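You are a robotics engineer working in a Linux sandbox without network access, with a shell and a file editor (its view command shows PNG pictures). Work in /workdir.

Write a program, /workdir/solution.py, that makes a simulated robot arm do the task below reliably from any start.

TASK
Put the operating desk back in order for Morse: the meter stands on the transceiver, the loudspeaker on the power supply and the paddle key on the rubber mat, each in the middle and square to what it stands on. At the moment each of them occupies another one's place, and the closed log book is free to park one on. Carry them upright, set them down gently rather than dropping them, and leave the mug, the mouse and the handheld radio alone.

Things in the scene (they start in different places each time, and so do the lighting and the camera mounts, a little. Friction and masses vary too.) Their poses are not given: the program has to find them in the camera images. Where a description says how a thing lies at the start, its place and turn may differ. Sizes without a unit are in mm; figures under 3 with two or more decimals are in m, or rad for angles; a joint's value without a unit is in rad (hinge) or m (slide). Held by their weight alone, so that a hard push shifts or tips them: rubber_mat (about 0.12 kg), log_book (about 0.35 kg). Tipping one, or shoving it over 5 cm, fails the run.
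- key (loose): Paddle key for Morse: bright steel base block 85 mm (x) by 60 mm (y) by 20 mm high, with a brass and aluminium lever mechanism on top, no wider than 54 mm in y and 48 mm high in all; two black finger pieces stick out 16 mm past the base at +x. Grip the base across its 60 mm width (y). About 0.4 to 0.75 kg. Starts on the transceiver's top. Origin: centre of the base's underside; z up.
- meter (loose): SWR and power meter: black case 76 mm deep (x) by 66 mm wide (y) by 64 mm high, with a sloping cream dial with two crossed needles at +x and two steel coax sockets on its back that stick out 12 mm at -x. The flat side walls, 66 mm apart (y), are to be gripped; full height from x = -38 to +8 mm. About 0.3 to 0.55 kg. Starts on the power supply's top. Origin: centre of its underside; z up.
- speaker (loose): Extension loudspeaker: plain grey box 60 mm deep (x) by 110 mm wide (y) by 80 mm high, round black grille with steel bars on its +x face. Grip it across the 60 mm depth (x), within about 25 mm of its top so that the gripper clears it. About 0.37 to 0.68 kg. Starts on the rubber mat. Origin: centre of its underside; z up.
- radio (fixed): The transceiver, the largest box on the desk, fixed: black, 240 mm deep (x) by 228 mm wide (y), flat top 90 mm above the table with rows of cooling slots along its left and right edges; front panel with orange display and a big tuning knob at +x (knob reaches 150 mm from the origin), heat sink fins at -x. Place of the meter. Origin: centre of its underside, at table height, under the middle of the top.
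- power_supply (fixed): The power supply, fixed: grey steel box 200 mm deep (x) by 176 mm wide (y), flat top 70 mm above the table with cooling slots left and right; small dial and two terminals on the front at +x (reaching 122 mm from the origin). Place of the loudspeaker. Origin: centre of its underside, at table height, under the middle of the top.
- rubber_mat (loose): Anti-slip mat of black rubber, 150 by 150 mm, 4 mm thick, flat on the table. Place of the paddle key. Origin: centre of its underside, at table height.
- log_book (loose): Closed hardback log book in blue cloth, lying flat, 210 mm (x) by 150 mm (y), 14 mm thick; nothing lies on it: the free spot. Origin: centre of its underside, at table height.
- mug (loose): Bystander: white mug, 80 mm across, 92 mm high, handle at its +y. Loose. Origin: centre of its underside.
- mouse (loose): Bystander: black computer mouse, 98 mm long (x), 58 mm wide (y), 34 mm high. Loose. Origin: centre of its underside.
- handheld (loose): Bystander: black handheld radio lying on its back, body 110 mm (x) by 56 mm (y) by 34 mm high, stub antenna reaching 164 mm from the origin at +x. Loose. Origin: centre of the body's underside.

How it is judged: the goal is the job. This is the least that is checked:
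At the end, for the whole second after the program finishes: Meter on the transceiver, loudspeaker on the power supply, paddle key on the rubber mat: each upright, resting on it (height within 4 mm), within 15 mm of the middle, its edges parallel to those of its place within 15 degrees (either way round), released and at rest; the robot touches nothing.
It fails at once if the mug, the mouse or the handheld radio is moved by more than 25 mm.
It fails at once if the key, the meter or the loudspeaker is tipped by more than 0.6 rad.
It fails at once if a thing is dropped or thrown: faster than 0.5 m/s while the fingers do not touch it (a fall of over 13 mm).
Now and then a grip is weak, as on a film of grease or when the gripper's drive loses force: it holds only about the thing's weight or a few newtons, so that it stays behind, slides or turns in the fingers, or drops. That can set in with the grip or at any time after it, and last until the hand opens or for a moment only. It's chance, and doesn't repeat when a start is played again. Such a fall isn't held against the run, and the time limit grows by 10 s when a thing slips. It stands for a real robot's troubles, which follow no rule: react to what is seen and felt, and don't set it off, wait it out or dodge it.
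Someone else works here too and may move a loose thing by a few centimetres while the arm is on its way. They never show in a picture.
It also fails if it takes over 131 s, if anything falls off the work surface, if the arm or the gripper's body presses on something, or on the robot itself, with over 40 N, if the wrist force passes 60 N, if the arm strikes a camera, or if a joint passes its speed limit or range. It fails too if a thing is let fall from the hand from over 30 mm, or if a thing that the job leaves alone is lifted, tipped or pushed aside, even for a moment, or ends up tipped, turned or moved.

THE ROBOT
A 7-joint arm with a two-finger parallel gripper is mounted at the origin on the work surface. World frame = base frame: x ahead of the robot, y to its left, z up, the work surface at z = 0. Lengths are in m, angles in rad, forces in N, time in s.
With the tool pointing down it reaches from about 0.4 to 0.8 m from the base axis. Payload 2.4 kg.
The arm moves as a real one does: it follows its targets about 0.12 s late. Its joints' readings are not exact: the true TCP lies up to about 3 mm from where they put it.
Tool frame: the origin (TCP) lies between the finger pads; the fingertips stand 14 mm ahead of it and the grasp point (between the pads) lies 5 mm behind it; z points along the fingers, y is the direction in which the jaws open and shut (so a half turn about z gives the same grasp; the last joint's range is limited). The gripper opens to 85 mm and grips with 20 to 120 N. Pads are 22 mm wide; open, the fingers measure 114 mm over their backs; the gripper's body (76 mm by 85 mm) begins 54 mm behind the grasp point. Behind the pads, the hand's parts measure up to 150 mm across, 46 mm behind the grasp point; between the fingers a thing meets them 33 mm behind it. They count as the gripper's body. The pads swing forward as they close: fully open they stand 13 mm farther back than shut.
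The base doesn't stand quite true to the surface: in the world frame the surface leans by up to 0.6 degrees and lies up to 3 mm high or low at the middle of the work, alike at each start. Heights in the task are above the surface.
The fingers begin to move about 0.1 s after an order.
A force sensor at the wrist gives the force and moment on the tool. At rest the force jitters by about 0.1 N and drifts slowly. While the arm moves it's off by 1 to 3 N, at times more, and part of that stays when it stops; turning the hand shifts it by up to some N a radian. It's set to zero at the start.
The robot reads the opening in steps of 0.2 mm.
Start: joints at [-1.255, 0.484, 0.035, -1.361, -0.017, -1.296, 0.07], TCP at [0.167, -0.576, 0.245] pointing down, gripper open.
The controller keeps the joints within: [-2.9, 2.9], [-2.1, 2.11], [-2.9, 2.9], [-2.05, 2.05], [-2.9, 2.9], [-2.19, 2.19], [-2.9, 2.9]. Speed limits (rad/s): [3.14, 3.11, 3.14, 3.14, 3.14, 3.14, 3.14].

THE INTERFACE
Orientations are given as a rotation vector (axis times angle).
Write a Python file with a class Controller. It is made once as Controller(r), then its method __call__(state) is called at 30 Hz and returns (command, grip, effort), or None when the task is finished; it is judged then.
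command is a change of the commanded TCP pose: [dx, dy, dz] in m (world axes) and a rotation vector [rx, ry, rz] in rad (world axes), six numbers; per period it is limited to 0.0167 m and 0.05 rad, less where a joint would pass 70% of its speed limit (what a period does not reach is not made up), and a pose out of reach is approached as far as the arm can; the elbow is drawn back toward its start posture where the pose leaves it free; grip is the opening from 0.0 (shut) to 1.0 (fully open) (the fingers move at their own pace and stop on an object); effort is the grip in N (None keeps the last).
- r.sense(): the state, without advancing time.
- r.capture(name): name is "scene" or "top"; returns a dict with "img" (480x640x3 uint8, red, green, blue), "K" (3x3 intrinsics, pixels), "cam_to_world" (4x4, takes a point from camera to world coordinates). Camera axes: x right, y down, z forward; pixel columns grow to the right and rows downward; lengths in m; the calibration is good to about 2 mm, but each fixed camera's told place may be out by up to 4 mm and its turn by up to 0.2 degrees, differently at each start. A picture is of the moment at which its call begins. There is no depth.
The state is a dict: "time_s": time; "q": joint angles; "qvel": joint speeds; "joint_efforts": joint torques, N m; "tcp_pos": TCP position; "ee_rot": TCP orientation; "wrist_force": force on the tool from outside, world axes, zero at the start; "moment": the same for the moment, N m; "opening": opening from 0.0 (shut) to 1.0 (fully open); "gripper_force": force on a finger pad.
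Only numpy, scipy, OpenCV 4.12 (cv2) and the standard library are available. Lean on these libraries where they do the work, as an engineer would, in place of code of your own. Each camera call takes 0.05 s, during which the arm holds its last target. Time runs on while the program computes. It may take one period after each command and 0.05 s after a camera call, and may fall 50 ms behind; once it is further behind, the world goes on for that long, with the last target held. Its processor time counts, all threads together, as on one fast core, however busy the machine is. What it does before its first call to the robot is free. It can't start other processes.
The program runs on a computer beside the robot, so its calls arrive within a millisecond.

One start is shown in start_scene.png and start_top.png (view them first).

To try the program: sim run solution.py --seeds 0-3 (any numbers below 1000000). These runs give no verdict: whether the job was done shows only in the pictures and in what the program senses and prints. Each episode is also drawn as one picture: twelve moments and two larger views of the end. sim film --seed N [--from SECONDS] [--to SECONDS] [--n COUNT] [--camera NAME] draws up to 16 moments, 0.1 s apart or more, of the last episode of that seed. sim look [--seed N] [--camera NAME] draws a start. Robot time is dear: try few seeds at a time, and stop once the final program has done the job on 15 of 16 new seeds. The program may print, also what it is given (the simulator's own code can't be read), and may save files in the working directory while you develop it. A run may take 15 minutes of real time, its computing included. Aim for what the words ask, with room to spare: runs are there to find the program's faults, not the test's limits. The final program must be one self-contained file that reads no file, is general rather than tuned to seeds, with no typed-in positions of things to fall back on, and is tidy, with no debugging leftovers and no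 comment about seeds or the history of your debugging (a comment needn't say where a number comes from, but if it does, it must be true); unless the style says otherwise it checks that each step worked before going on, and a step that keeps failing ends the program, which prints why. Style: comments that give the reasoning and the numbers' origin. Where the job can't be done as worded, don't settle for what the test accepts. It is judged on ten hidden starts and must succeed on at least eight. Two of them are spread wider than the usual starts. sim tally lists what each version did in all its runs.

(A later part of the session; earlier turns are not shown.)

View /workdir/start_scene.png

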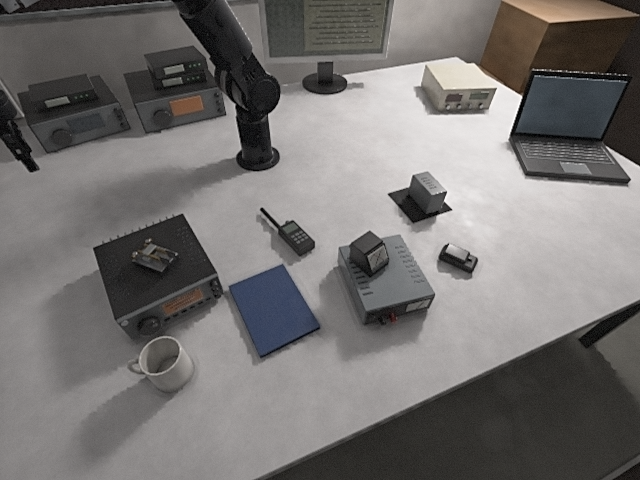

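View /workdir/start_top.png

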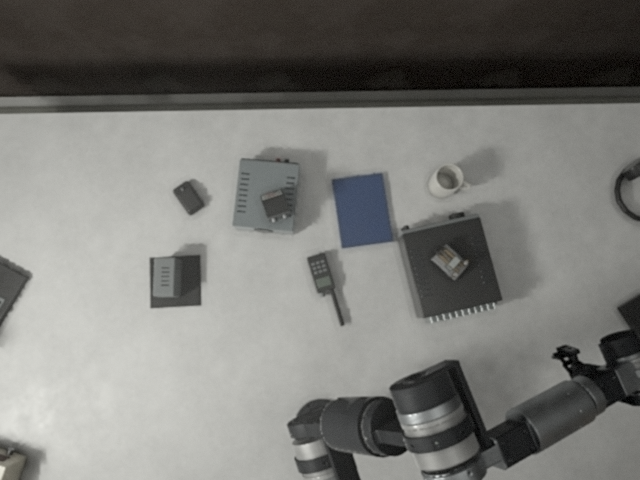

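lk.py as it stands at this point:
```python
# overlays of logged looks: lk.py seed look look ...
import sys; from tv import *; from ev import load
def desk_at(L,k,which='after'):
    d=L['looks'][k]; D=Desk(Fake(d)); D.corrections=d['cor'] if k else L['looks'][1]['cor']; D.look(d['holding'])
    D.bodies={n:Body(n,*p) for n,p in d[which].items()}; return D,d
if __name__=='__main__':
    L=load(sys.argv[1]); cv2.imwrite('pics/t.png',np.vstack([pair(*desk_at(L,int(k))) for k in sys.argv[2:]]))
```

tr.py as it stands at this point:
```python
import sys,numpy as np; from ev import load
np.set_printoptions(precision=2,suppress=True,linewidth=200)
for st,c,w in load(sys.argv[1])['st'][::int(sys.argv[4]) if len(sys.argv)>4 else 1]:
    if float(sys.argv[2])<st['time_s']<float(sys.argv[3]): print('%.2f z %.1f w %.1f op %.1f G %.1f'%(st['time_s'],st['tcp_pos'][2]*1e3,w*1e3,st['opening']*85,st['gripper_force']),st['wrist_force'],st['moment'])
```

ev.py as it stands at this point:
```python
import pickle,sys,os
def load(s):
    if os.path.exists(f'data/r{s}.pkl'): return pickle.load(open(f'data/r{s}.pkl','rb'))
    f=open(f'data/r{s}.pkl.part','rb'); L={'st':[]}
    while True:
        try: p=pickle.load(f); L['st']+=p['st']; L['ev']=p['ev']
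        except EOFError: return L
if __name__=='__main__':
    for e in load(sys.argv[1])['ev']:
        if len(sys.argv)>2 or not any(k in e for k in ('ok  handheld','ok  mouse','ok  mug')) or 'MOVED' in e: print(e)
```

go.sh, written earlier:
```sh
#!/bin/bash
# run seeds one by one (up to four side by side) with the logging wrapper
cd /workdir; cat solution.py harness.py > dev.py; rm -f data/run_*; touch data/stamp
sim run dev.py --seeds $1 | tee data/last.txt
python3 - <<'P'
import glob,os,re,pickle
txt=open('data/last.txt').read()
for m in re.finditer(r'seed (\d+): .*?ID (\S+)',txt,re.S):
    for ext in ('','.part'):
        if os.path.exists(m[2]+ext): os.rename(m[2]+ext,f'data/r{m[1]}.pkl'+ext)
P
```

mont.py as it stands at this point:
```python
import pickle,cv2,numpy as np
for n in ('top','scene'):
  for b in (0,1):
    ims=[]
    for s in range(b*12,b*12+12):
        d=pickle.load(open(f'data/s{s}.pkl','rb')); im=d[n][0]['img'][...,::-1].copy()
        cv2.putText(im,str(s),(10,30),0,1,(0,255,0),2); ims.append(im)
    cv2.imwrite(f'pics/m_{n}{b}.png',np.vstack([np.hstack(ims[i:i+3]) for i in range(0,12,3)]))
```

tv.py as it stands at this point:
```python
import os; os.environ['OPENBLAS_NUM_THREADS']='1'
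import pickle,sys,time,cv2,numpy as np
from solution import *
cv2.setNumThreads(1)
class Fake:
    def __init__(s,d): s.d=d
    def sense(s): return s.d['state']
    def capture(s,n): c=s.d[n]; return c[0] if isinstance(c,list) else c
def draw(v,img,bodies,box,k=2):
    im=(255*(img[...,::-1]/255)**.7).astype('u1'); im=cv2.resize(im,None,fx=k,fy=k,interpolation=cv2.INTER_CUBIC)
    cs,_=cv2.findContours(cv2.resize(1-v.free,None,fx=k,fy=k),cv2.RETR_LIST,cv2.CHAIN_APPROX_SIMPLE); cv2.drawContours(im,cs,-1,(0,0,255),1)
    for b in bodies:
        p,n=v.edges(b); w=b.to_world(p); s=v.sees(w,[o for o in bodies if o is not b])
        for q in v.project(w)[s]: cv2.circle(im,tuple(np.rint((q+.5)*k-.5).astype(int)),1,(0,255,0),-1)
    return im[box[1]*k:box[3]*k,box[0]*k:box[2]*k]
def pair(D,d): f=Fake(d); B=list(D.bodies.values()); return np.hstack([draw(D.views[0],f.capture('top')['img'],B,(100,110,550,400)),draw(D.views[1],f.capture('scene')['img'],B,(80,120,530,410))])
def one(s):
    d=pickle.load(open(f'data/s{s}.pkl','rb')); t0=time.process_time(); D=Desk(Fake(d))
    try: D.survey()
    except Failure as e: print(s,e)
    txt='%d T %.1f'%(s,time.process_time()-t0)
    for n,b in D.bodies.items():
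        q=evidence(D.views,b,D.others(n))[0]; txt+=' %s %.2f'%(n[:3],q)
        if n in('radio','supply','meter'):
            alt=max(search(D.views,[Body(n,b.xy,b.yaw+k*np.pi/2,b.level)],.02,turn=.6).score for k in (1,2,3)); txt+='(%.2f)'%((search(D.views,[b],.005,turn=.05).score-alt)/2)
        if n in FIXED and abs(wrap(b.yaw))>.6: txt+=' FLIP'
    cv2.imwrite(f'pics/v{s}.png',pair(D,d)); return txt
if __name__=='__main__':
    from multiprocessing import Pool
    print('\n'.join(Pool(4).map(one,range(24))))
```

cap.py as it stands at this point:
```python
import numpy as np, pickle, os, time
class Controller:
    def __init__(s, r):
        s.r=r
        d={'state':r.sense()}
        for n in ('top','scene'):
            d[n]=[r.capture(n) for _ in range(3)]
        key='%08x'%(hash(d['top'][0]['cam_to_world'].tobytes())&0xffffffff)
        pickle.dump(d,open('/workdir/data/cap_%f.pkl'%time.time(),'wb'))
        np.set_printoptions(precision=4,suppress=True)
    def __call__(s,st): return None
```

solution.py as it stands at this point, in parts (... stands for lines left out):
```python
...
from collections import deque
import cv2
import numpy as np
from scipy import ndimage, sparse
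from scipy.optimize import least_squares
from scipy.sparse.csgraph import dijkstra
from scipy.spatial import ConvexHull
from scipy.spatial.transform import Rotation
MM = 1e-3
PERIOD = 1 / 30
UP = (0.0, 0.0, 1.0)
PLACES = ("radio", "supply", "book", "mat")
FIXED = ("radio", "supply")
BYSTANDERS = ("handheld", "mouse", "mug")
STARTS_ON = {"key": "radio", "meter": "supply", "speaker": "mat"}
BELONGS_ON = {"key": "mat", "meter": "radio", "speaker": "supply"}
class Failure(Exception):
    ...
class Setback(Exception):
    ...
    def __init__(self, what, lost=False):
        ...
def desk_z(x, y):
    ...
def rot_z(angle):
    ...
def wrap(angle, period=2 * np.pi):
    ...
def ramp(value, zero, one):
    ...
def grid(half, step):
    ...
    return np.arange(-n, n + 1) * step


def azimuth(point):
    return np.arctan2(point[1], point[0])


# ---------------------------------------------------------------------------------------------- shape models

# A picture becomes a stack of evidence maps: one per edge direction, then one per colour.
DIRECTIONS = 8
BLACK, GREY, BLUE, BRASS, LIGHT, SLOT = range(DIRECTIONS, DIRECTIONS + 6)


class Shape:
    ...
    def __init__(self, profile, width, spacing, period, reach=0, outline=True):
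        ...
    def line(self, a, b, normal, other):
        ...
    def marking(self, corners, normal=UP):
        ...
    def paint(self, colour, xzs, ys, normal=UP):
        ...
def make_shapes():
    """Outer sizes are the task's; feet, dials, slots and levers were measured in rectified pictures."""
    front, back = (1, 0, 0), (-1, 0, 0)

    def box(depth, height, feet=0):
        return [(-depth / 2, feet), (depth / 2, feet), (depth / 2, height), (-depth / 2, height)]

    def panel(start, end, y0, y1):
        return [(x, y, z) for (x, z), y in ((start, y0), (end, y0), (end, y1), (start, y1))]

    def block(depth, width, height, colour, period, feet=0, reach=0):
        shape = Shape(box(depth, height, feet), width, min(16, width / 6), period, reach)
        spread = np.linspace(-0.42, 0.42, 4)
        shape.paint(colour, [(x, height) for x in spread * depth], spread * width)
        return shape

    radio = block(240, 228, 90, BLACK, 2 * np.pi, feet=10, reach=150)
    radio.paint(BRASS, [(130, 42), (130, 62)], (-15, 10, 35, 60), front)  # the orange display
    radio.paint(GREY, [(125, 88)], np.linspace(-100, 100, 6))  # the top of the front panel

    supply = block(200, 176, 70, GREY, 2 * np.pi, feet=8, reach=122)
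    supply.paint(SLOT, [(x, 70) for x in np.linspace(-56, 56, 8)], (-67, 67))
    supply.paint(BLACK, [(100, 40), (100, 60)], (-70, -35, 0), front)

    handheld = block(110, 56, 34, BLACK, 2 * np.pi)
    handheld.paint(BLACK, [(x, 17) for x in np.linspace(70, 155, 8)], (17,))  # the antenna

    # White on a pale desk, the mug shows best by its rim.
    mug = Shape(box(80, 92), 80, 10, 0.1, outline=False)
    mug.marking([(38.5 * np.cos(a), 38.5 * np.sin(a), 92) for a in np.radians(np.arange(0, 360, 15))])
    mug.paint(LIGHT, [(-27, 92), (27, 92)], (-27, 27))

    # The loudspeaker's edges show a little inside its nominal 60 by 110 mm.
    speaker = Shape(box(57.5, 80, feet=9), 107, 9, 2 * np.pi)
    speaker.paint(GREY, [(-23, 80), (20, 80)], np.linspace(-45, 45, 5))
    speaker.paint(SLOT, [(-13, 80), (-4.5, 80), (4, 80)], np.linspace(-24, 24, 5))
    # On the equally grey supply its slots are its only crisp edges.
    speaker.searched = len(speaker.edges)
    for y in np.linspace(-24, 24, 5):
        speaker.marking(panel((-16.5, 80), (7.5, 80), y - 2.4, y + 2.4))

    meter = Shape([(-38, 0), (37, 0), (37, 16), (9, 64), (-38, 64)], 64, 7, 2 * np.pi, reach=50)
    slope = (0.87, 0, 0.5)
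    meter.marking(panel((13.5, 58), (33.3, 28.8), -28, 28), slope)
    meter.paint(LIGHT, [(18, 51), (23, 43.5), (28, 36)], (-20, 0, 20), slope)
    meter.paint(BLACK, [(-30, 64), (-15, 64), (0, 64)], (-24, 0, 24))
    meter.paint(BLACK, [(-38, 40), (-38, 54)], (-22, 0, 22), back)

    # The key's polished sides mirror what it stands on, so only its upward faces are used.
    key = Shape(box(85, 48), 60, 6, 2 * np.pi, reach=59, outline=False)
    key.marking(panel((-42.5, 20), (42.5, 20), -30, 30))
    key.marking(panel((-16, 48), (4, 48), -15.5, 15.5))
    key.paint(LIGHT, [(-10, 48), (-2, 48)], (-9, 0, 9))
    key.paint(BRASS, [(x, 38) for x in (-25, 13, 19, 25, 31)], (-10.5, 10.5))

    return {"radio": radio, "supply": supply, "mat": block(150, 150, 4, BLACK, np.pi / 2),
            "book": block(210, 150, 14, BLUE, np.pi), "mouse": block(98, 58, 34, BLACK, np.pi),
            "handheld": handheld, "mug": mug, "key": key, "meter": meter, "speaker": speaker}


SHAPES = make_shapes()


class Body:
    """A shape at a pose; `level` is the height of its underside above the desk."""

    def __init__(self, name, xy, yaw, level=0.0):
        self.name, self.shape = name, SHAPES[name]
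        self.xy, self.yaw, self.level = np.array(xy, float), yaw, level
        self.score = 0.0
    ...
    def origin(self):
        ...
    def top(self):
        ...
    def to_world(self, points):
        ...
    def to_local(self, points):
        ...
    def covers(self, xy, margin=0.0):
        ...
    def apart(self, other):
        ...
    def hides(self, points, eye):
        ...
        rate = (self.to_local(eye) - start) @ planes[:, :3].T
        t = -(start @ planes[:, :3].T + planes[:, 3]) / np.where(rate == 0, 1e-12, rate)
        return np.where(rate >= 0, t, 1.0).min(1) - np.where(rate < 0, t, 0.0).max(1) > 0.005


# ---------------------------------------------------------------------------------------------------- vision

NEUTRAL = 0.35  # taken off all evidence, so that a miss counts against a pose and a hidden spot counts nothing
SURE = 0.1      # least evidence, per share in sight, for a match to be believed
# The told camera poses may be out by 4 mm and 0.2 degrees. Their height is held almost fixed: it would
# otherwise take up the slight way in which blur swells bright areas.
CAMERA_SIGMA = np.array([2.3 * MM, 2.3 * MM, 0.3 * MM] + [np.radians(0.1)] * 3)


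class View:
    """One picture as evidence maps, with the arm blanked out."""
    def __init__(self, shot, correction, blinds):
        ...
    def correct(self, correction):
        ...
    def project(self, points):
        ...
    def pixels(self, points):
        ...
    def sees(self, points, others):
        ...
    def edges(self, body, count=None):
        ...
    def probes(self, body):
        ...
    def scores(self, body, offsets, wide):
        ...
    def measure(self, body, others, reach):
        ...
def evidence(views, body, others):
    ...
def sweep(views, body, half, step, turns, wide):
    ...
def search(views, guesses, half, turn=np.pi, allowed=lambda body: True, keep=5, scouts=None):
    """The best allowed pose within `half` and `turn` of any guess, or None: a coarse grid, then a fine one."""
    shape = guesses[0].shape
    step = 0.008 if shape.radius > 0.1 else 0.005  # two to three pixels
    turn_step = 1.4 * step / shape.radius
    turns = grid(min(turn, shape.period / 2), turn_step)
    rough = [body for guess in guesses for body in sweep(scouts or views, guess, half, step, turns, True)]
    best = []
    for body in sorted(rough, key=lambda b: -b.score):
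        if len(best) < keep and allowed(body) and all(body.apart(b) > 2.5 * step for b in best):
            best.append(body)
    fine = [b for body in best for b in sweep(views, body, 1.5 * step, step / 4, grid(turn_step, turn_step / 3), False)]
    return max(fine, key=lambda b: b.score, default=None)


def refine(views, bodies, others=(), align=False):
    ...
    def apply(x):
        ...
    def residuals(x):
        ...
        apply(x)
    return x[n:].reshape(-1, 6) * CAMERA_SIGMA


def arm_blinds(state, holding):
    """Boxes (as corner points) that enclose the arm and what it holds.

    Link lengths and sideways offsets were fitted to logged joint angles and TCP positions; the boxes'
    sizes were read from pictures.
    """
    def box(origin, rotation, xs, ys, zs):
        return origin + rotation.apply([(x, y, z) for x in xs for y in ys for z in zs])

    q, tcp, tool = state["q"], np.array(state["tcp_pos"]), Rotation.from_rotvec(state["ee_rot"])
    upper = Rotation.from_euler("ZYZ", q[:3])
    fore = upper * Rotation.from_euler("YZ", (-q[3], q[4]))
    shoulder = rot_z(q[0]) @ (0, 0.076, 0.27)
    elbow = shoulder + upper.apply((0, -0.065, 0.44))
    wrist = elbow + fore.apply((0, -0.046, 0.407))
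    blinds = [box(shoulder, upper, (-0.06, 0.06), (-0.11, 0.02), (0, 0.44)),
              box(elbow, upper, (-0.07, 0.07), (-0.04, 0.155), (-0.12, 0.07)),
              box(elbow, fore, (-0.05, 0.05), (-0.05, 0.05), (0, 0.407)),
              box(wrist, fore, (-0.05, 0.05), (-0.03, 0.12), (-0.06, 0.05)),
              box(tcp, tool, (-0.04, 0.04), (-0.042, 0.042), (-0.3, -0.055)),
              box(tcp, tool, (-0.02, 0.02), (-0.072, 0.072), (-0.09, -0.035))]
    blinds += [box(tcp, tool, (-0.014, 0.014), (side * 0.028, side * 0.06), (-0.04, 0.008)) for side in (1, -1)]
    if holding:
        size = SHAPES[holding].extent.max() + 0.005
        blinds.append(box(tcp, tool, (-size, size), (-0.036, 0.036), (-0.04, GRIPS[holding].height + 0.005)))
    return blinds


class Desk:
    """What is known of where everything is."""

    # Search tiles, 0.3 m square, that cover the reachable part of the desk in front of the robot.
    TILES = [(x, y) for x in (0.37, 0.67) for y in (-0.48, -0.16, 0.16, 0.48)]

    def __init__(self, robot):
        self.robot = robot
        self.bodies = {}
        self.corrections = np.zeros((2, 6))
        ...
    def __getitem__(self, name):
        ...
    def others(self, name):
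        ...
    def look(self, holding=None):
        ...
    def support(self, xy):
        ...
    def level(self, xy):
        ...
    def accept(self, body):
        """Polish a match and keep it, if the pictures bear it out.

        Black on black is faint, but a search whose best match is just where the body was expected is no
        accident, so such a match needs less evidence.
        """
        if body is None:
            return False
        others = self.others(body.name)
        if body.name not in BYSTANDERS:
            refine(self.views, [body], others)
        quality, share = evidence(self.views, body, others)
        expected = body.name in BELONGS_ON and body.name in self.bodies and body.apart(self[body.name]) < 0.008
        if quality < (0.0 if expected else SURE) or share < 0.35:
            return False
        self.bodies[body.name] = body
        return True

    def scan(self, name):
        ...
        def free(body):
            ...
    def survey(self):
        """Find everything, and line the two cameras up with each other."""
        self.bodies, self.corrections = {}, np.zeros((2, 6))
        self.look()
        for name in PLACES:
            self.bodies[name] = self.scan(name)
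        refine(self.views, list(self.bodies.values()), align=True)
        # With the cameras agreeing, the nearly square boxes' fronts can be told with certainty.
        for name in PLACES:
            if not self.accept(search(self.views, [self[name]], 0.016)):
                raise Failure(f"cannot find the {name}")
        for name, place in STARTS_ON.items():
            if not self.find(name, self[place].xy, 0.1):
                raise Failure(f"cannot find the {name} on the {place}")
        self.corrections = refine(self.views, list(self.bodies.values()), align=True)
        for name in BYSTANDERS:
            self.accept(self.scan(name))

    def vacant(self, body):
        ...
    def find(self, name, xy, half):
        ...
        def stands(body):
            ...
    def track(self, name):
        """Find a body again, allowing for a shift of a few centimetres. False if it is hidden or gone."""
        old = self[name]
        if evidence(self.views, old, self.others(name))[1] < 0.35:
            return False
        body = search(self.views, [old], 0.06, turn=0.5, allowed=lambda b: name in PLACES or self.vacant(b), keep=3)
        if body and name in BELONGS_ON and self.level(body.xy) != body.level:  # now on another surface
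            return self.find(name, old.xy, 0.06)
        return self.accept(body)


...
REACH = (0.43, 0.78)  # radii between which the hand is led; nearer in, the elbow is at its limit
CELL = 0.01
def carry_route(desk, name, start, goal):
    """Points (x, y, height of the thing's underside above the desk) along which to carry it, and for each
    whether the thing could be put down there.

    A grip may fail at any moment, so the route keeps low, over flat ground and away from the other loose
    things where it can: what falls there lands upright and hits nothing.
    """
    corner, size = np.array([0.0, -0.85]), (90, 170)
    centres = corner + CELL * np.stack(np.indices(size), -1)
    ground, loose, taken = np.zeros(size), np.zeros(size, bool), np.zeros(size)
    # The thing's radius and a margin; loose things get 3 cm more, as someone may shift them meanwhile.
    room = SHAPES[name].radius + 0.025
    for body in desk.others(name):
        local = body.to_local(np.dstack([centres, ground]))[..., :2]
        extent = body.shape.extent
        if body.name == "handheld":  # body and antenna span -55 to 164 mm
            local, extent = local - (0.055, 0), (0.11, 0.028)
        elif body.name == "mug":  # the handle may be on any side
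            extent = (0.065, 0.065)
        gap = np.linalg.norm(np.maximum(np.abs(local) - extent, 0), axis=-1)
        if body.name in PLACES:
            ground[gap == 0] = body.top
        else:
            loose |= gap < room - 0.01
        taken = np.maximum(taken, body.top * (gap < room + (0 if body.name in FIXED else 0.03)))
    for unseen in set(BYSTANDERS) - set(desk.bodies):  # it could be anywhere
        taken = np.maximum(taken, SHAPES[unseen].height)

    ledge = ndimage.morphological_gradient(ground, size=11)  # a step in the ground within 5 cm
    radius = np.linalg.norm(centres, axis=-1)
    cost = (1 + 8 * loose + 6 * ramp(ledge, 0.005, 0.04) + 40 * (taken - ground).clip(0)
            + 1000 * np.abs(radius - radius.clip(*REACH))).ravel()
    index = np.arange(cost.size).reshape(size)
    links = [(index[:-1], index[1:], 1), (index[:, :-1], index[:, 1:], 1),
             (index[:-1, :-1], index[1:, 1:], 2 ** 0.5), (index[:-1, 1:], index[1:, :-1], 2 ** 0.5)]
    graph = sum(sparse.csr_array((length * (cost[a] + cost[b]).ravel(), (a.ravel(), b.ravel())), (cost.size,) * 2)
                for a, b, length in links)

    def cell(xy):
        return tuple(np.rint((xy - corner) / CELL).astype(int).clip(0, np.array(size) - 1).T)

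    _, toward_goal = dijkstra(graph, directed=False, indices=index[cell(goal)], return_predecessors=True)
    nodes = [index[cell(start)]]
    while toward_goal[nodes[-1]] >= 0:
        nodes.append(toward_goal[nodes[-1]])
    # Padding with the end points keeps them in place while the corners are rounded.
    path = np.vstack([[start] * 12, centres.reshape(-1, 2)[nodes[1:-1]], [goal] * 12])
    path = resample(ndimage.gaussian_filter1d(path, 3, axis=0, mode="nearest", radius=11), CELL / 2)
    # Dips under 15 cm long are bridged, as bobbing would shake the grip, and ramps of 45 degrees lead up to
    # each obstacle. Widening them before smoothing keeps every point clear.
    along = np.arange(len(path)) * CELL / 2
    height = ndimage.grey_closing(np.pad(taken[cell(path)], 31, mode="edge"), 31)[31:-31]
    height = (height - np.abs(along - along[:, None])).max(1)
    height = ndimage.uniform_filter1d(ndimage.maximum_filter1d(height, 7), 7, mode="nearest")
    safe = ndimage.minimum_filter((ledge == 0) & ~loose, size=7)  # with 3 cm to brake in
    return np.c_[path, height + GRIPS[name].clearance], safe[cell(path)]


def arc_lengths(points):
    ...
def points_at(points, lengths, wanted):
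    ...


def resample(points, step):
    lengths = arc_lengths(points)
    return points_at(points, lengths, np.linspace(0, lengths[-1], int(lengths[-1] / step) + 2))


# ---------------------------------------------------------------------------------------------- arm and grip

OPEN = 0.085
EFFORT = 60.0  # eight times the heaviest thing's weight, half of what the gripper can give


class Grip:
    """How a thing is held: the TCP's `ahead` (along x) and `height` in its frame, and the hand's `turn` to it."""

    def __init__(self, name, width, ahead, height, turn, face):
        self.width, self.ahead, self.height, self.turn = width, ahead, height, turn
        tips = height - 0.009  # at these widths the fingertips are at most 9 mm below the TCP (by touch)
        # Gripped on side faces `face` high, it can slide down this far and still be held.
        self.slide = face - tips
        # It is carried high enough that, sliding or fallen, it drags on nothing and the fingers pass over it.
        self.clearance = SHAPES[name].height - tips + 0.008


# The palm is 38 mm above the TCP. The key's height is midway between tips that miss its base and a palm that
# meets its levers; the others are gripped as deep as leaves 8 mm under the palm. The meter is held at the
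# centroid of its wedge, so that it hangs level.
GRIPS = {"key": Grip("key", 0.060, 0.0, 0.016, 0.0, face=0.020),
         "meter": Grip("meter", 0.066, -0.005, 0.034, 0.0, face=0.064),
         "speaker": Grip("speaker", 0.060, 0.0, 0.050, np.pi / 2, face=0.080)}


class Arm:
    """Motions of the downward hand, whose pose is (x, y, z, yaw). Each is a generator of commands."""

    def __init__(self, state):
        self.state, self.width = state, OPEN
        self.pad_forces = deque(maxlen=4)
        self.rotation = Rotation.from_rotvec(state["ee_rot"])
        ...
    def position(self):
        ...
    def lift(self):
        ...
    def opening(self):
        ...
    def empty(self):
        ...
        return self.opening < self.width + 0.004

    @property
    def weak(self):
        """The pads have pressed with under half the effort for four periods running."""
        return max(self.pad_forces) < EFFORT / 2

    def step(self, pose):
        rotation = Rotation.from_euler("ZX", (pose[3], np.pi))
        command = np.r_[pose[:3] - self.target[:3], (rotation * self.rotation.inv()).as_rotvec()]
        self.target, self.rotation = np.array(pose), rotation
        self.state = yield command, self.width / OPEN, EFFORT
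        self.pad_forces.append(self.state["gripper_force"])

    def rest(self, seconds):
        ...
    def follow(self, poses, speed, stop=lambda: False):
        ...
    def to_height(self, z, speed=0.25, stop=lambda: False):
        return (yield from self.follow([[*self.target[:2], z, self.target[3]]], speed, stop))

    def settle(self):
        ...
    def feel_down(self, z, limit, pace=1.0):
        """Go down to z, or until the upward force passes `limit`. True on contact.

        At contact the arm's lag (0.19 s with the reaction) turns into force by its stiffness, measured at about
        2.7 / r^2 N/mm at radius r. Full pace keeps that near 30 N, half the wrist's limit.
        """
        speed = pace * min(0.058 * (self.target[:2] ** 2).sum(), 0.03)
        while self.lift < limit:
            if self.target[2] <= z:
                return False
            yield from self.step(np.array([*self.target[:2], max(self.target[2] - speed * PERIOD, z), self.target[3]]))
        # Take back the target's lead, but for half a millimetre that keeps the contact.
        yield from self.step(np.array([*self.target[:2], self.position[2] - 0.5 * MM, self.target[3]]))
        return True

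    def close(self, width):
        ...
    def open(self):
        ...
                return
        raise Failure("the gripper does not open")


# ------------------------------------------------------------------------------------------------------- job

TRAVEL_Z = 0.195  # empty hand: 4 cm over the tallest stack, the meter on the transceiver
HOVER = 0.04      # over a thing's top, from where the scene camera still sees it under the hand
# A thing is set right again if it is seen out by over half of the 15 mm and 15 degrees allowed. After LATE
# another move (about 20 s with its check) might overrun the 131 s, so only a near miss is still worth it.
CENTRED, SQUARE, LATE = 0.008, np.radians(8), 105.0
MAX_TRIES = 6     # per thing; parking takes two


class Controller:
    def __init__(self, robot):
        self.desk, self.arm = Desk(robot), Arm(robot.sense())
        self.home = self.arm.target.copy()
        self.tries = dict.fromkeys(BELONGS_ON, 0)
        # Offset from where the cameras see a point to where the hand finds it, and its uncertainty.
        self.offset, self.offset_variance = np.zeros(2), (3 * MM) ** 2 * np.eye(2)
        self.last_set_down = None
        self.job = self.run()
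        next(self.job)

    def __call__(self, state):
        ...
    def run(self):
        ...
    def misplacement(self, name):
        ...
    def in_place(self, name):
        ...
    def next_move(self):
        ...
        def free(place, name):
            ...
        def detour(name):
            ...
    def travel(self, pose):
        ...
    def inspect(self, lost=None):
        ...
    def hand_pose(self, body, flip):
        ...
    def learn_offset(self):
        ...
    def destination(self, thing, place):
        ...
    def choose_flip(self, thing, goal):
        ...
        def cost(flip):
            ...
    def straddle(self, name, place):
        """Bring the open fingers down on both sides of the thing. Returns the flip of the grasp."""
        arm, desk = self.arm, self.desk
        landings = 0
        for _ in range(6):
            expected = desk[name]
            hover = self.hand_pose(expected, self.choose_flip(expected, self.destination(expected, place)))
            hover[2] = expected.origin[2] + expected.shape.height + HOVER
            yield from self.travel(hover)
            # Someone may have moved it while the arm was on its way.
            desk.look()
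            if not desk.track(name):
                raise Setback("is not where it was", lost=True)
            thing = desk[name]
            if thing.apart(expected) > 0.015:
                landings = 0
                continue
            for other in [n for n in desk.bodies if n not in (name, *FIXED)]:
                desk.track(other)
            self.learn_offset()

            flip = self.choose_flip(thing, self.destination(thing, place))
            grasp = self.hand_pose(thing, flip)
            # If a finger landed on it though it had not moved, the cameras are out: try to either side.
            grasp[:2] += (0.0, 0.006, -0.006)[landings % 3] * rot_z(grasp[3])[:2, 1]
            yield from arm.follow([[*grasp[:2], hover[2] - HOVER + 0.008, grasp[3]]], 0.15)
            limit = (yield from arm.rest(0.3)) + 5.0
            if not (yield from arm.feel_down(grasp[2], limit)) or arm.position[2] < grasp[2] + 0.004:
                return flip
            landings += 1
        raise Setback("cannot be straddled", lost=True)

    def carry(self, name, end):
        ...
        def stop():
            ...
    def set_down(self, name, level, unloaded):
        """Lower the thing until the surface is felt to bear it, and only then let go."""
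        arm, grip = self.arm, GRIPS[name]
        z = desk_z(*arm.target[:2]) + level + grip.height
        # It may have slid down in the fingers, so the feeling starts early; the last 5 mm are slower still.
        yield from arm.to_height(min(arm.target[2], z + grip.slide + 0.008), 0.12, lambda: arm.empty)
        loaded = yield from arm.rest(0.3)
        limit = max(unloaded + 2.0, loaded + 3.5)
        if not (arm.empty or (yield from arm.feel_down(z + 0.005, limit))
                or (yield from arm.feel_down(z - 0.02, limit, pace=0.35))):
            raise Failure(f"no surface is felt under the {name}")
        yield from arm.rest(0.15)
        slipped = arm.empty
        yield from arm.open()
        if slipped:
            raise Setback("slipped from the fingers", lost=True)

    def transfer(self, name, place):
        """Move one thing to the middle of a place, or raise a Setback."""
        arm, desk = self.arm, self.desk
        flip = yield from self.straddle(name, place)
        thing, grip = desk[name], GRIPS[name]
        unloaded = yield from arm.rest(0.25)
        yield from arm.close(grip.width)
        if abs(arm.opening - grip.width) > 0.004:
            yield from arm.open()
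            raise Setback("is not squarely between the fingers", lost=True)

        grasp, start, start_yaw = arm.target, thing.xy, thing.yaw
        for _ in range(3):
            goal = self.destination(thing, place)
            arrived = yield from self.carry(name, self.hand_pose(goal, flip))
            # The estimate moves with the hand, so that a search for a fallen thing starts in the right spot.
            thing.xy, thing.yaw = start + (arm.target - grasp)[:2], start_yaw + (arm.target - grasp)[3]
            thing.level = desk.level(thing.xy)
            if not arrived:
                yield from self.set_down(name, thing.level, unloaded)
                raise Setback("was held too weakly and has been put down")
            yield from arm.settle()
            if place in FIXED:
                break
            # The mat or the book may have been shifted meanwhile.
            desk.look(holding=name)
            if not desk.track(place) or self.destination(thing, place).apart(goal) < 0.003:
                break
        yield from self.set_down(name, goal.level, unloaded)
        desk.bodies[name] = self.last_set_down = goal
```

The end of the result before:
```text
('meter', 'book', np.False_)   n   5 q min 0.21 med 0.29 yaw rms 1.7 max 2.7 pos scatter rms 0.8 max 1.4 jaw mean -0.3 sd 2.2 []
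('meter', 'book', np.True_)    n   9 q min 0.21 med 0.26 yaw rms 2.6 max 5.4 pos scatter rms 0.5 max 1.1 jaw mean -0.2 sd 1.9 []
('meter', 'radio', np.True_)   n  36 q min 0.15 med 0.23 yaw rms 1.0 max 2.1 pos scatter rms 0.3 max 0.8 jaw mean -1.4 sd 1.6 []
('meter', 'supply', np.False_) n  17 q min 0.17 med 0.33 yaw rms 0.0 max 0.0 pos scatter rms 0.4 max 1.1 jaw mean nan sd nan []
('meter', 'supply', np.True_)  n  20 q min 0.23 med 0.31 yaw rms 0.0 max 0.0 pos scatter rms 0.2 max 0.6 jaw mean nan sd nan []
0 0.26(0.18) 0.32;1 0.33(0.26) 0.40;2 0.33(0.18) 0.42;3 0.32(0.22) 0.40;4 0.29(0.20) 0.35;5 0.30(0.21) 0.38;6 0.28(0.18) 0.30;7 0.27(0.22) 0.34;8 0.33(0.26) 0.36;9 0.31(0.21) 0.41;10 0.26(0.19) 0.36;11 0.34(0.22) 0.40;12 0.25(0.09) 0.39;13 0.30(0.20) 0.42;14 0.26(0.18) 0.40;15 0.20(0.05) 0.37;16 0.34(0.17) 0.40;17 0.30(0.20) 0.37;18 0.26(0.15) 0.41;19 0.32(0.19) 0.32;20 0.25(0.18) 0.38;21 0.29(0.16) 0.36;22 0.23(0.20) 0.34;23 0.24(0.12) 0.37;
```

```bash
cd /workdir; cat > flip.py <<'E'
from lk import *; import glob,re
from multiprocessing import Pool
def one(s):
    L=load(s); D,d=desk_at(L,len(L['looks'])-1,'before'); o=s
    for n in ('speaker','meter'):
        b=D[n]; r=[]
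        for k in (0,1):
            g=search(D.views,[Body(n,b.xy,b.yaw+k*np.pi,b.level)],.06,turn=.5,keep=3); sc=g.score; refine(D.views,[g],D.others(n)); r.append((sc/2,evidence(D.views,g,D.others(n))[0],g.xy))
        o+=' | %s score %.2f/%.2f q %.2f/%.2f shift %.1f'%(n,r[0][0],r[1][0],r[0][1],r[1][1],1e3*np.linalg.norm(r[0][2]-r[1][2]))
    return o
print('\n'.join(Pool(4).map(one,sorted(re.findall(r'r(\d+)\.pkl',' '.join(glob.glob('data/r*.pkl')))))))
E
python3 flip.py
```

```text
0 | speaker score 0.23/0.19 q 0.23/0.20 shift 0.4 | meter score 0.20/-0.02 q 0.22/-0.03 shift 19.4
1 | speaker score 0.23/0.18 q 0.23/0.19 shift 0.5 | meter score 0.31/0.08 q 0.32/0.06 shift 28.8
10 | speaker score 0.17/0.17 q 0.18/0.16 shift 7.9 | meter score 0.18/-0.03 q 0.20/-0.07 shift 23.1
11 | speaker score 0.23/0.19 q 0.22/0.19 shift 3.9 | meter score 0.27/0.05 q 0.29/0.03 shift 26.4
12 | speaker score 0.21/0.20 q 0.20/0.19 shift 1.0 | meter score 0.22/0.06 q 0.22/0.05 shift 36.9
13 | speaker score 0.21/0.17 q 0.20/0.16 shift 0.4 | meter score 0.27/0.05 q 0.27/0.05 shift 23.9
14 | speaker score 0.20/0.15 q 0.19/0.13 shift 0.3 | meter score 0.15/-0.03 q 0.16/-0.06 shift 21.3
15 | speaker score 0.18/0.13 q 0.16/0.10 shift 0.5 | meter score 0.16/-0.00 q 0.16/-0.04 shift 27.0
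16 | speaker score 0.25/0.20 q 0.25/0.20 shift 0.3 | meter score 0.26/0.05 q 0.28/0.02 shift 24.6
2 | speaker score 0.20/0.16 q 0.16/0.14 shift 5.8 | meter score 0.23/0.04 q 0.23/0.02 shift 25.2
3 | speaker score 0.20/0.18 q 0.17/0.17 shift 5.1 | meter score 0.29/0.11 q 0.30/0.12 shift 22.7
4 | speaker score 0.16/0.21 q 0.17/0.23 shift 0.1 | meter score 0.23/0.05 q 0.23/0.04 shift 22.9
5 | speaker score 0.26/0.21 q 0.26/0.20 shift 0.1 | meter score 0.26/0.01 q 0.28/-0.00 shift 62.1
6 | speaker score 0.23/0.19 q 0.23/0.18 shift 0.2 | meter score 0.20/0.06 q 0.21/0.06 shift 23.3
7 | speaker score 0.26/0.21 q 0.26/0.20 shift 1.0 | meter score 0.24/0.04 q 0.26/0.03 shift 37.0
8 | speaker score 0.29/0.23 q 0.26/0.22 shift 0.0 | meter score 0.27/0.06 q 0.27/0.05 shift 22.8
9 | speaker score 0.27/0.24 q 0.25/0.20 shift 0.7 | meter score 0.25/0.03 q 0.26/-0.00 shift 22.9
```

```bash
cd /workdir; ./go.sh 21-23 weak | cut -c1-420; ./go.sh 24-27 shift | cut -c1-260
```

```text
seed 21: ran (69.43 s, 5.01 s of it while the program computed)
  peaks (forces smoothed over 0.04 s; joint_speed as a share of its limit): {'wrist_N': 14.43, 'joint_speed': 0.43}
    INJ weak speaker 31.3 [0.429 0.202 0.176]
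    INJ weak key 45.5 [ 0.405 -0.23   0.124]
    END [-2.1  0. ] key 2.7mm 0.0deg meter 1.4mm -0.7deg speaker 2.0mm 1.0deg | []
seed 22: ran (77.22 s, 5.17 s of it while the program computed)
  peaks (forces smoothed over 0.04 s; joint_speed as a share of its limit): {'wrist_N': 17.23, 'joint_speed': 0.33}
    INJ weak meter 13.6 [0.517 0.366 0.093]
    INJ weak speaker 26.8 [ 0.65  -0.06   0.156]
    At 41 s the key slipped from the fingers; trying again.
    END [3.1 1.8] key 2.8mm 0.9deg meter 4.0mm 0.7deg speaker 4.7mm 0.7deg | ['7.9     ok  mouse q 0.21 sh 1.99 [0.719 0.399] -0.33 lv 0.000 d [ 8.8 -2.5] 0.0 MOVED', '22.0     ok  handheld q 0.28 sh 0.64 [ 0.409 -0.011] 3.06 lv 0.000 d [21.2  0. ] -6.5 MOVED', '35.8     ok  handheld q 0.32 sh 1.13 [ 0.388 -0.013] 3.14 lv 0.000 d [-21.2  -1.2] 4.3 MOVED']
seed 23: ran (83.57 s, 4.85 s of it while the program computed)
  peaks (forces smoothed over 0.04 s; joint_speed as a share of its limit): {'wrist_N': 10.53, 'joint_speed': 0.32}
    INJ weak key 44.7 [ 0.632 -0.105  0.158]
    At 59 s the meter was held too weakly and has been put down; trying again.
    INJ weak meter 65.5 [ 0.538 -0.29   0.175]
    At 69 s the meter was held too weakly and has been put down; trying again.
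    END [-0.8  1.3] key 2.5mm 0.1deg meter 1.6mm -1.5deg speaker 2.2mm -1.3deg | ['39.8     ok  mouse q 0.23 sh 2.00 [ 0.723 -0.392] 0.04 lv 0.000 d [-11.2   0. ] 0.0 MOVED', '53.8     ok  mouse q 0.22 sh 2.00 [ 0.734 -0.39 ] 0.00 lv 0.000 d [11.2  2.5] -2.3 MOVED']
3 run
seed 24: ran (84.51 s, 5.06 s of it while the program computed)
  peaks (forces smoothed over 0.04 s; joint_speed as a share of its limit): {'wrist_N': 14.06, 'joint_speed': 0.33}
    INJ early shift speaker [-0.024  0.01 ]
    INJ late shift speaker [-0.005 -0.036] yaw -3.125840258543184
    END [ 2.5 -3.1] key 5.4mm -0.1deg meter 3.3mm 1.0deg speaker 0.7mm -0.4deg | ['7.0     ok  speaker q 0.38 sh 0.97 [ 0.535 -0.4  ] -1.62 lv 0.004 d [ 24.1 -10.1] -11.5 MOVED', '8.1     ok  book q 0.50 sh 2.00 [ 0.562 -0.229] 0.04 lv 0.000 d [ 23.5 -10. ] -1
seed 25: ran (72.43 s, 4.92 s of it while the program computed)
  peaks (forces smoothed over 0.04 s; joint_speed as a share of its limit): {'wrist_N': 17.38, 'joint_speed': 0.44}
    INJ early shift key [-0.027  0.005]
    INJ late shift meter [-0.004  0.022] yaw -0.054579818717755475
    END [0.7 2.3] key 3.8mm 0.4deg meter 2.8mm -2.1deg speaker 1.9mm 1.2deg | ['21.2     ok  key q 0.29 sh 1.00 [ 0.407 -0.311] -0.28 lv 0.090 d [27.7 -4.5] -13.8 MOVED', '22.2     ok  book q 0.43 sh 1.83 [0.613 0.086] 0.28 lv 0.000 d [27.1 -3.9] -11.6 MOVED',
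seed 26: ran (83.26 s, 4.78 s of it while the program computed)
  peaks (forces smoothed over 0.04 s; joint_speed as a share of its limit): {'wrist_N': 16.23, 'joint_speed': 0.43}
    INJ early shift speaker [-0.02   0.032]
    INJ late shift speaker [-0.002 -0.025] yaw 0.2736132842257251
    END [ 0.8 -1.1] key 2.3mm -0.9deg meter 1.7mm 0.5deg speaker 2.0mm -0.9deg | ['6.3     ok  speaker q 0.36 sh 0.86 [ 0.397 -0.358] -0.23 lv 0.004 d [ 20.1 -31.7] -11.2 MOVED', '7.3     ok  book q 0.43 sh 2.00 [0.336 0.294] 0.28 lv 0.000 d [ 19.9 -32. ] -11.
seed 27: ran (87.16 s, 4.88 s of it while the program computed)
  peaks (forces smoothed over 0.04 s; joint_speed as a share of its limit): {'wrist_N': 21.22, 'joint_speed': 0.43}
    INJ early shift key [ 0.035 -0.004]
    At 7 s the key is not where it was; trying again.
    INJ late shift speaker [0.002 0.026] yaw -0.48040590750443873
    END [-0.4  0.4] key 3.0mm 0.4deg meter 1.5mm -1.5deg speaker 1.9mm 0.3deg | ['7.1     REJ key q 0.23 sh 0.23 [ 0.696 -0.133] 0.59 lv 0.090 d [-35.5   2.8] -11.4 MOVED', '10.3     ok  mat q 0.50 sh 1.56 [0.379 0.291] -0.18 lv 0.000 d [-35.1   3.6] -11.5 MOV
4 run
```

```bash
cd /workdir; python3 tr.py 22 39 41.2 2; python3 ev.py 22 | grep -A14 "^3[89].*close"|cut -c1-110; cat > share.py <<'E'
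from lk import *
np.set_printoptions(precision=2,suppress=True,linewidth=200)
L=load(27); D,d=desk_at(L,1); v=D.views[1]
for back in (0,.025):
  for n,lv in (('key',.09),('meter',.07),('speaker',.004),('key',.014)):
    r=[]
    for xy in ((.4,-.4),(.5,-.3),(.6,-.15),(.7,-.15),(.76,-.15),(.7,.15),(.4,.45)):
        sh=[]
        for yaw in np.arange(0,6.3,.5):
            b=Body(n,xy,yaw,lv); u=b.xy-v.eye[:2]; u/=np.linalg.norm(u)
            st=dict(q=d['state']['q'],tcp_pos=[*(b.xy+back*u),b.top+HOVER],ee_rot=Rotation.from_euler('ZX',(yaw+GRIPS[n].turn,np.pi)).as_rotvec())
            v.free[:]=1
            for c in arm_blinds(st,None)[4:]: cv2.fillConvexPoly(v.free,cv2.convexHull(v.project(c).astype(np.int32)),0)
            sh.append(evidence([v],b,[])[1])
        r.append(min(sh))
    print(back,n,lv,np.array(r))
E
python3 share.py
```

```text
39.03 z 108.6 w 74.5 op 79.2 G 0.0 [-0.18 -0.    0.26] [ 0.   -0.01  0.  ]
39.10 z 108.8 w 71.5 op 76.3 G 0.0 [-0.29 -0.16  0.05] [ 0.02  0.01 -0.01]
39.17 z 108.9 w 68.5 op 73.2 G 0.0 [-0.14 -0.04  0.16] [0. 0. 0.]
39.23 z 108.9 w 65.5 op 70.1 G 0.0 [-0.16 -0.11  0.  ] [-0.   -0.   -0.01]
39.30 z 109.0 w 62.5 op 67.2 G 0.0 [-0.04 -0.07  0.07] [ 0.   -0.   -0.01]
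39.37 z 109.1 w 59.5 op 64.1 G 0.7 [1.56 0.99 1.19] [ 0.12 -0.31  0.02]
39.43 z 109.5 w 56.5 op 61.2 G 0.9 [1.03 1.02 1.95] [ 0.14 -0.34  0.01]
39.50 z 109.9 w 53.5 op 58.7 G 38.6 [1.24 2.66 9.12] [ 0.47 -0.28 -0.01]
39.57 z 110.2 w 50.5 op 58.1 G 64.6 [2.22 1.43 6.37] [ 0.25 -0.54  0.01]
39.63 z 110.2 w 47.5 op 58.1 G 64.7 [1.73 1.67 6.64] [ 0.28 -0.43 -0.  ]
39.70 z 110.2 w 44.5 op 58.1 G 64.7 [1.98 1.53 6.73] [ 0.26 -0.49 -0.01]
39.77 z 110.2 w 44.5 op 58.1 G 64.7 [2.15 1.44 6.62] [ 0.23 -0.53  0.01]
39.83 z 110.2 w 44.5 op 58.1 G 64.7 [1.96 1.49 6.87] [ 0.25 -0.51  0.  ]
39.90 z 110.2 w 44.5 op 58.1 G 64.7 [2.03 1.47 6.65] [ 0.26 -0.52  0.  ]
39.97 z 110.2 w 44.5 op 58.1 G 64.6 [2.28 1.04 4.62] [ 0.17 -0.56 -0.  ]
40.03 z 110.3 w 44.5 op 58.1 G 63.3 [ 0.65 -0.37 -4.83] [-0.06 -0.22 -0.  ]
40.10 z 112.1 w 44.5 op 58.1 G 59.0 [-0.24 -0.32 -5.12] [-0.03 -0.14 -0.  ]
40.17 z 117.3 w 44.5 op 57.8 G 48.9 [-0.43  0.15 -4.24] [ 0.03 -0.06 -0.01]
40.23 z 125.9 w 44.5 op 51.3 G 0.0 [-1.76  2.54 -0.52] [ 0.22  0.14 -0.02]
40.30 z 135.4 w 44.5 op 44.7 G 1.0 [-1.   -1.09  0.77] [-0.06  0.34  0.01]
40.37 z 143.5 w 44.5 op 44.6 G 0.0 [-0.29 -0.23  1.37] [ 0.   -0.01 -0.02]
40.43 z 147.4 w 44.5 op 44.6 G 0.0 [ 0.43 -0.52  0.83] [-0.   -0.   -0.01]
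40.50 z 147.7 w 44.5 op 44.6 G 0.0 [-0.17 -0.03 -0.06] [0.01 0.   0.01]
40.57 z 147.6 w 44.5 op 44.6 G 0.0 [-0.06  0.01  0.08] [-0.    0.01  0.01]
40.63 z 147.5 w 44.5 op 44.6 G 0.0 [-0.13 -0.32 -0.05] [-0.  0. -0.]
40.70 z 147.5 w 44.5 op 44.6 G 0.0 [-0.02 -0.37 -0.03] [-0.   -0.   -0.01]
40.77 z 147.2 w 43.6 op 44.6 G 0.0 [ 0.11 -0.19 -0.04] [ 0.01 -0.   -0.01]
40.83 z 146.9 w 44.8 op 44.6 G 0.0 [-0.07 -0.36  0.14] [ 0.    0.   -0.01]
40.90 z 146.6 w 46.1 op 44.2 G 0.0 [ 0.05 -0.05  0.03] [-0.01 -0.01 -0.01]
40.97 z 146.4 w 47.3 op 45.3 G 0.0 [0.04 0.11 0.18] [-0.01  0.   -0.01]
41.03 z 146.2 w 48.6 op 46.6 G 0.0 [-0.28  0.05 -0.04] [ 0.    0.01 -0.  ]
41.10 z 146.0 w 85.0 op 47.8 G 0.0 [-0.2  -0.07  0.21] [-0.  0. -0.]
41.17 z 145.8 w 85.0 op 52.2 G 0.0 [-0.15 -0.02  0.32] [ 0.01 -0.   -0.  ]
39.9 close 58.1 mm 65 N F [2.031 1.47  6.654]
41.4 open 
41.4 transfer ('key', 'mat') -> slipped from the fingers ======
43.8 look 5 None
43.9     ok  mat q 0.53 sh 2.00 [ 0.649 -0.152] -0.25 lv 0.000 d [0.1 0.1] 0.0 
43.9     ok  book q 0.35 sh 1.77 [0.479 0.401] 0.54 lv 0.000 d [-0.  -0.1] -0.0 
44.0     ok  meter q 0.22 sh 1.80 [0.481 0.402] -2.61 lv 0.014 d [-0.1  0. ] -0.2 
44.0     ok  speaker q 0.21 sh 2.00 [0.634 0.138] 0.20 lv 0.070 d [-0.3 -0.1] -0.8 
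44.2     ok  key q 0.35 sh 2.00 [ 0.464 -0.355] -1.40 lv 0.090 d [-7.5  0. ] -0.5 
46.4 look 6 None
46.5     ok  key q 0.23 sh 0.59 [ 0.464 -0.355] -1.40 lv 0.090 d [0.5 0.1] 0.2 
46.5     ok  book q 0.35 sh 1.77 [0.479 0.401] 0.54 lv 0.000 d [0.1 0. ] -0.1 
46.6     ok  mat q 0.53 sh 2.00 [ 0.649 -0.152] -0.26 lv 0.000 d [-0.1 -0.1] -0.0 
46.6     ok  meter q 0.21 sh 1.80 [0.481 0.402] -2.62 lv 0.014 d [0.  0.1] -0.2 
46.6     ok  speaker q 0.22 sh 2.00 [0.635 0.139] 0.20 lv 0.070 d [0.4 0.1] 0.4 
0 key 0.09 [0.59 0.53 0.49 0.43 0.29 0.52 0.66]
0 meter 0.07 [0.65 0.51 0.46 0.34 0.27 0.51 0.66]
0 speaker 0.004 [0.74 0.71 0.66 0.58 0.5  0.68 0.82]
0 key 0.014 [0.55 0.52 0.48 0.33 0.23 0.48 0.61]
0.025 key 0.09 [0.8  0.68 0.65 0.54 0.53 0.68 0.96]
0.025 meter 0.07 [0.74 0.68 0.64 0.61 0.58 0.67 0.76]
0.025 speaker 0.004 [0.84 0.8  0.8  0.77 0.73 0.81 0.9 ]
0.025 key 0.014 [0.74 0.66 0.56 0.52 0.5  0.65 0.9 ]
```

```bash
cd /workdir; python3 - <<'E'
s=open('solution.py').read()
def rep(a,b):
    global s
    assert s.count(a)==1,a
    s=s.replace(a,b)
# move the grips next to the shapes that they describe
i=s.index('class Grip:'); j=s.index('class Arm:'); blk=s[i:j]; s=s[:i]+s[j:]
rep('class Body:',blk+'class Body:')
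rep('''# The palm is 38 mm above the TCP. The key's height is midway between tips that miss its base and a palm that
# meets its levers; the others are gripped as deep as leaves 8 mm under the palm. The meter is held at the
# centroid of its wedge, so that it hangs level.
''','''# The palm is 38 mm above the TCP. The key's height leaves 6 mm over its levers and 7 mm under the fingertips;
# the others are gripped as deep as leaves 8 mm under the palm. The meter is held over the centroid of its
# wedge, so that it hangs level.
''')
rep("-------------- shape models","---------- shapes and grips")
rep("- arm and grip","---------- arm")
rep('''    """Outer sizes are the task's; feet, dials, slots and levers were measured in rectified pictures."""
''','''    """Sizes are the task's, trimmed where the edges show a little inside them. Those trims, and the feet,
    dials, slots and levers, were measured in pictures."""
''')
rep("    # The loudspeaker's edges show a little inside its nominal 60 by 110 mm.\n","")
rep('''    Link lengths and sideways offsets were fitted to logged joint angles and TCP positions; the boxes'
    sizes were read from pictures.
''','''    Link lengths and sideways offsets were fitted to logged joint angles and TCP positions. The shoulder's
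    height and the boxes' sizes are estimates, checked against pictures.
''')
rep("    # Search tiles, 0.3 m square, that cover the reachable part of the desk in front of the robot.\n","    # Centres of search tiles, 0.32 m square, that cover the reachable desk in front of the robot.\n")
rep('''            self.bodies[name] = self.scan(name)
''','''            self.bodies[name] = self.scan(name)
            if self[name] is None:
                raise Failure(f"cannot find the {name}")
''')
rep('''        if quality < (0.0 if expected else SURE) or share < 0.35:
''','''        if quality < (0.0 if expected else SURE) or share < IN_SIGHT:
''')
rep('''        if evidence(self.views, old, self.others(name))[1] < 0.35:
''','''        # The bystanders' models are rough, and a fit to a part of one would slide along it.
        if evidence(self.views, old, self.others(name))[1] < (0.9 if name in BYSTANDERS else IN_SIGHT):
''')
rep('''# The told camera poses''','''IN_SIGHT = 0.35  # least share in sight, where one camera's full view is 1
# The told camera poses''')
rep("NEUTRAL = 0.35  #","NEUTRAL = 0.35   #"); rep("SURE = 0.1      # least evidence, per share in sight, for a match to be believed","SURE = 0.1       # least evidence, per share in sight, to believe a match; true ones gave 0.15 to 0.5 in full view")
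rep('''HOVER = 0.04      # over a thing's top, from where the scene camera still sees it under the hand
''','''# For the last look the hand waits this far over a thing's top and this far beyond it as seen from the scene
# camera, which then has at least half of the thing in sight.
HOVER, STAND_BACK = 0.04, 0.025
''')
rep("MAX_TRIES = 6     #","MAX_TRIES = 6  #")
rep('''            hover[2] = expected.origin[2] + expected.shape.height + HOVER
''','''            away = expected.xy - desk.views[1].eye[:2]
            hover[:2] += STAND_BACK * away / np.linalg.norm(away)
            hover[2] = desk_z(*expected.xy) + max(expected.top + HOVER, 0.11)  # and over the boxes and the mug
''')
rep("[[*grasp[:2], hover[2] - HOVER + 0.008, grasp[3]]], 0.15)","[[*grasp[:2], hover[2] - 0.015, grasp[3]]], 0.15)\n            yield from arm.to_height(desk_z(*thing.xy) + thing.top + 0.008, 0.15)")
rep('''            limit = (yield from arm.rest(0.3)) + 5.0
''','''            # From just over its top the way is felt, as a finger may yet land on it.
            limit = (yield from arm.rest(0.3)) + 5.0
''')
rep('''            raise Setback("is not squarely between the fingers", lost=True)
''','''            raise Setback("is not squarely between the fingers", lost=True)
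        if arm.weak:
            yield from arm.open()
            raise Setback("is gripped too weakly to be lifted")
''')
rep('''        if abs(arm.opening - grip.width) > 0.004:
''','''        if abs(arm.opening - grip.width) > 0.004:  # a good grip reads up to 2 mm narrow
''')
rep('''        limit = max(unloaded + 2.0, loaded + 3.5)
''','''        limit = max(unloaded + 2.0, loaded + 3.5)  # its weight is off the hand, by more than the sensor wanders
''')
rep('''        self.last_set_down = None
        self.job = self.run()
        next(self.job)
''','''        self.last_set_down = None
        self.job = self.run()
        next(self.job)  # run it up to where it waits for the first state
''')
rep('''    """The best allowed pose within `half` and `turn` of any guess, or None: a coarse grid, then a fine one."""
''','''    """The best allowed pose within `half` and `turn` of any guess, or None.

    A coarse grid (in the views `scouts`, if given) yields `keep` distinct candidates for a fine one.
    """
''')
rep('''        if len(best) < keep and allowed(body) and all(body.apart(b) > 2.5 * step for b in best):
            best.append(body)
    fine = [b for body in best for b in sweep(views, body, 1.5 * step, step / 4, grid(turn_step, turn_step / 3), False)]
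''','''        if len(best) < keep and allowed(body) and all(body.apart(b) > 2.5 * step for b in best):
            best.append(body)
    fine_turns = grid(turn_step, turn_step / 3)
    fine = [b for body in best for b in sweep(views, body, 1.5 * step, step / 4, fine_turns, False)]
''')
rep('''    cost = (1 + 8''','''    # Per cell of length: extra for a loose thing or a ledge below, for the height of a fall, and out of reach.
    cost = (1 + 8''')
rep('''            yield from self.step(np.array([*self.target[:2], max(self.target[2] - speed * PERIOD, z), self.target[3]]))
''','''            yield from self.step(self.at_height(max(self.target[2] - speed * PERIOD, z)))
''')
rep("self.step(np.array([*self.target[:2], self.position[2] - 0.5 * MM, self.target[3]]))","self.step(self.at_height(self.position[2] - 0.5 * MM))")
rep("self.follow([[*self.target[:2], z, self.target[3]]], speed, stop)","self.follow([self.at_height(z)], speed, stop)")
rep('''    def step(self, pose):
''','''    def at_height(self, z):
        return np.array([*self.target[:2], z, self.target[3]])

    def step(self, pose):
''')
open('solution.py','w').write(s)
E
awk 'length>120' solution.py; python3 -m pyflakes solution.py 2>&1 | head -3
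sed -i 's/for _ in range(3)\]/for _ in range(1)]/' cap.py; sim run cap.py --seeds 100-139 >/dev/null; i=100; for f in data/cap_*.pkl; do mv $f data/s$i.pkl; i=$((i+1)); done
cat > stress.py <<'E'
from tv import *
from multiprocessing import Pool
import copy
def run(d):
    D=Desk(Fake(d))
    try: D.survey()
    except Failure as e: return str(e)
    return D
def one(s):
    d=pickle.load(open(f'data/s{s}.pkl','rb')); D=run(d)
    if isinstance(D,str): return f'{s} FAIL {D}'
    cv2.imwrite(f'pics/v{s}.png',pair(D,d))
    q={n:evidence(D.views,b,D.others(n))[0] for n,b in D.bodies.items()}; n=min(q,key=q.get); o=f'{s} n={len(q)} min {n} {q[n]:.2f}'
    o+=''.join(f' FLIP {n}' for n in FIXED if abs(wrap(D[n].yaw))>.6)
    rng=np.random.default_rng(s); e=copy.deepcopy(d)
    for c in ('top','scene'):
        x=e[c][0]; x['img']=np.clip(x['img']*rng.choice([.6,1.3])*rng.uniform(.9,1.1,3)+rng.normal(0,3,x['img'].shape),0,255).astype('u1')
    E=run(e)
    if isinstance(E,str): return o+' | degraded FAIL '+E
    bad=[(n,round(1e3*np.linalg.norm(E[n].xy-D[n].xy)),round(np.degrees(wrap(E[n].yaw-D[n].yaw,E[n].shape.period)))) if n in E.bodies else (n,'missing') for n in D.bodies if n not in E.bodies or (E[n].apart(D[n])>(.02 if n in BYSTANDERS else .005))]
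    return o+f' | {bad}'
print('\n'.join(Pool(4).map(one,range(100,140))))
E
python3 stress.py
```

```text
100 n=10 min mouse 0.20 | []
101 n=10 min mouse 0.22 | []
102 n=10 min mouse 0.22 | []
103 n=10 min mouse 0.12 | []
104 n=10 min mouse 0.15 | []
105 n=10 min mouse 0.22 | []
106 n=10 min mouse 0.22 | []
107 n=10 min meter 0.18 | []
108 n=10 min mouse 0.22 | []
109 n=10 min mouse 0.21 | []
110 n=10 min mouse 0.28 | []
111 n=10 min mouse 0.19 | [('mug', 23, 0)]
112 n=10 min mouse 0.23 | []
113 n=10 min mouse 0.18 | []
114 n=10 min mouse 0.17 | []
115 n=10 min mouse 0.16 | []
116 n=10 min supply 0.25 | []
117 n=10 min mouse 0.23 | []
118 n=10 min mouse 0.19 | []
119 n=10 min meter 0.25 | []
120 n=10 min mouse 0.22 | []
121 n=10 min meter 0.22 | []
122 n=10 min mouse 0.22 | []
123 n=10 min mouse 0.23 | []
124 n=10 min mouse 0.23 | []
125 n=9 min supply 0.20 | []
126 n=10 min mouse 0.22 | []
127 n=10 min mouse 0.19 | []
128 n=10 min mouse 0.19 | []
129 n=10 min mouse 0.14 | []
130 n=10 min mouse 0.12 | []
131 n=10 min mouse 0.23 | []
132 n=10 min mouse 0.24 | []
133 n=10 min mouse 0.22 | []
134 n=10 min mouse 0.21 | []
135 n=10 min mouse 0.20 | []
136 n=10 min mouse 0.12 | []
137 n=10 min mouse 0.16 | []
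138 n=10 min mouse 0.21 | []
139 n=10 min mouse 0.24 | []
```

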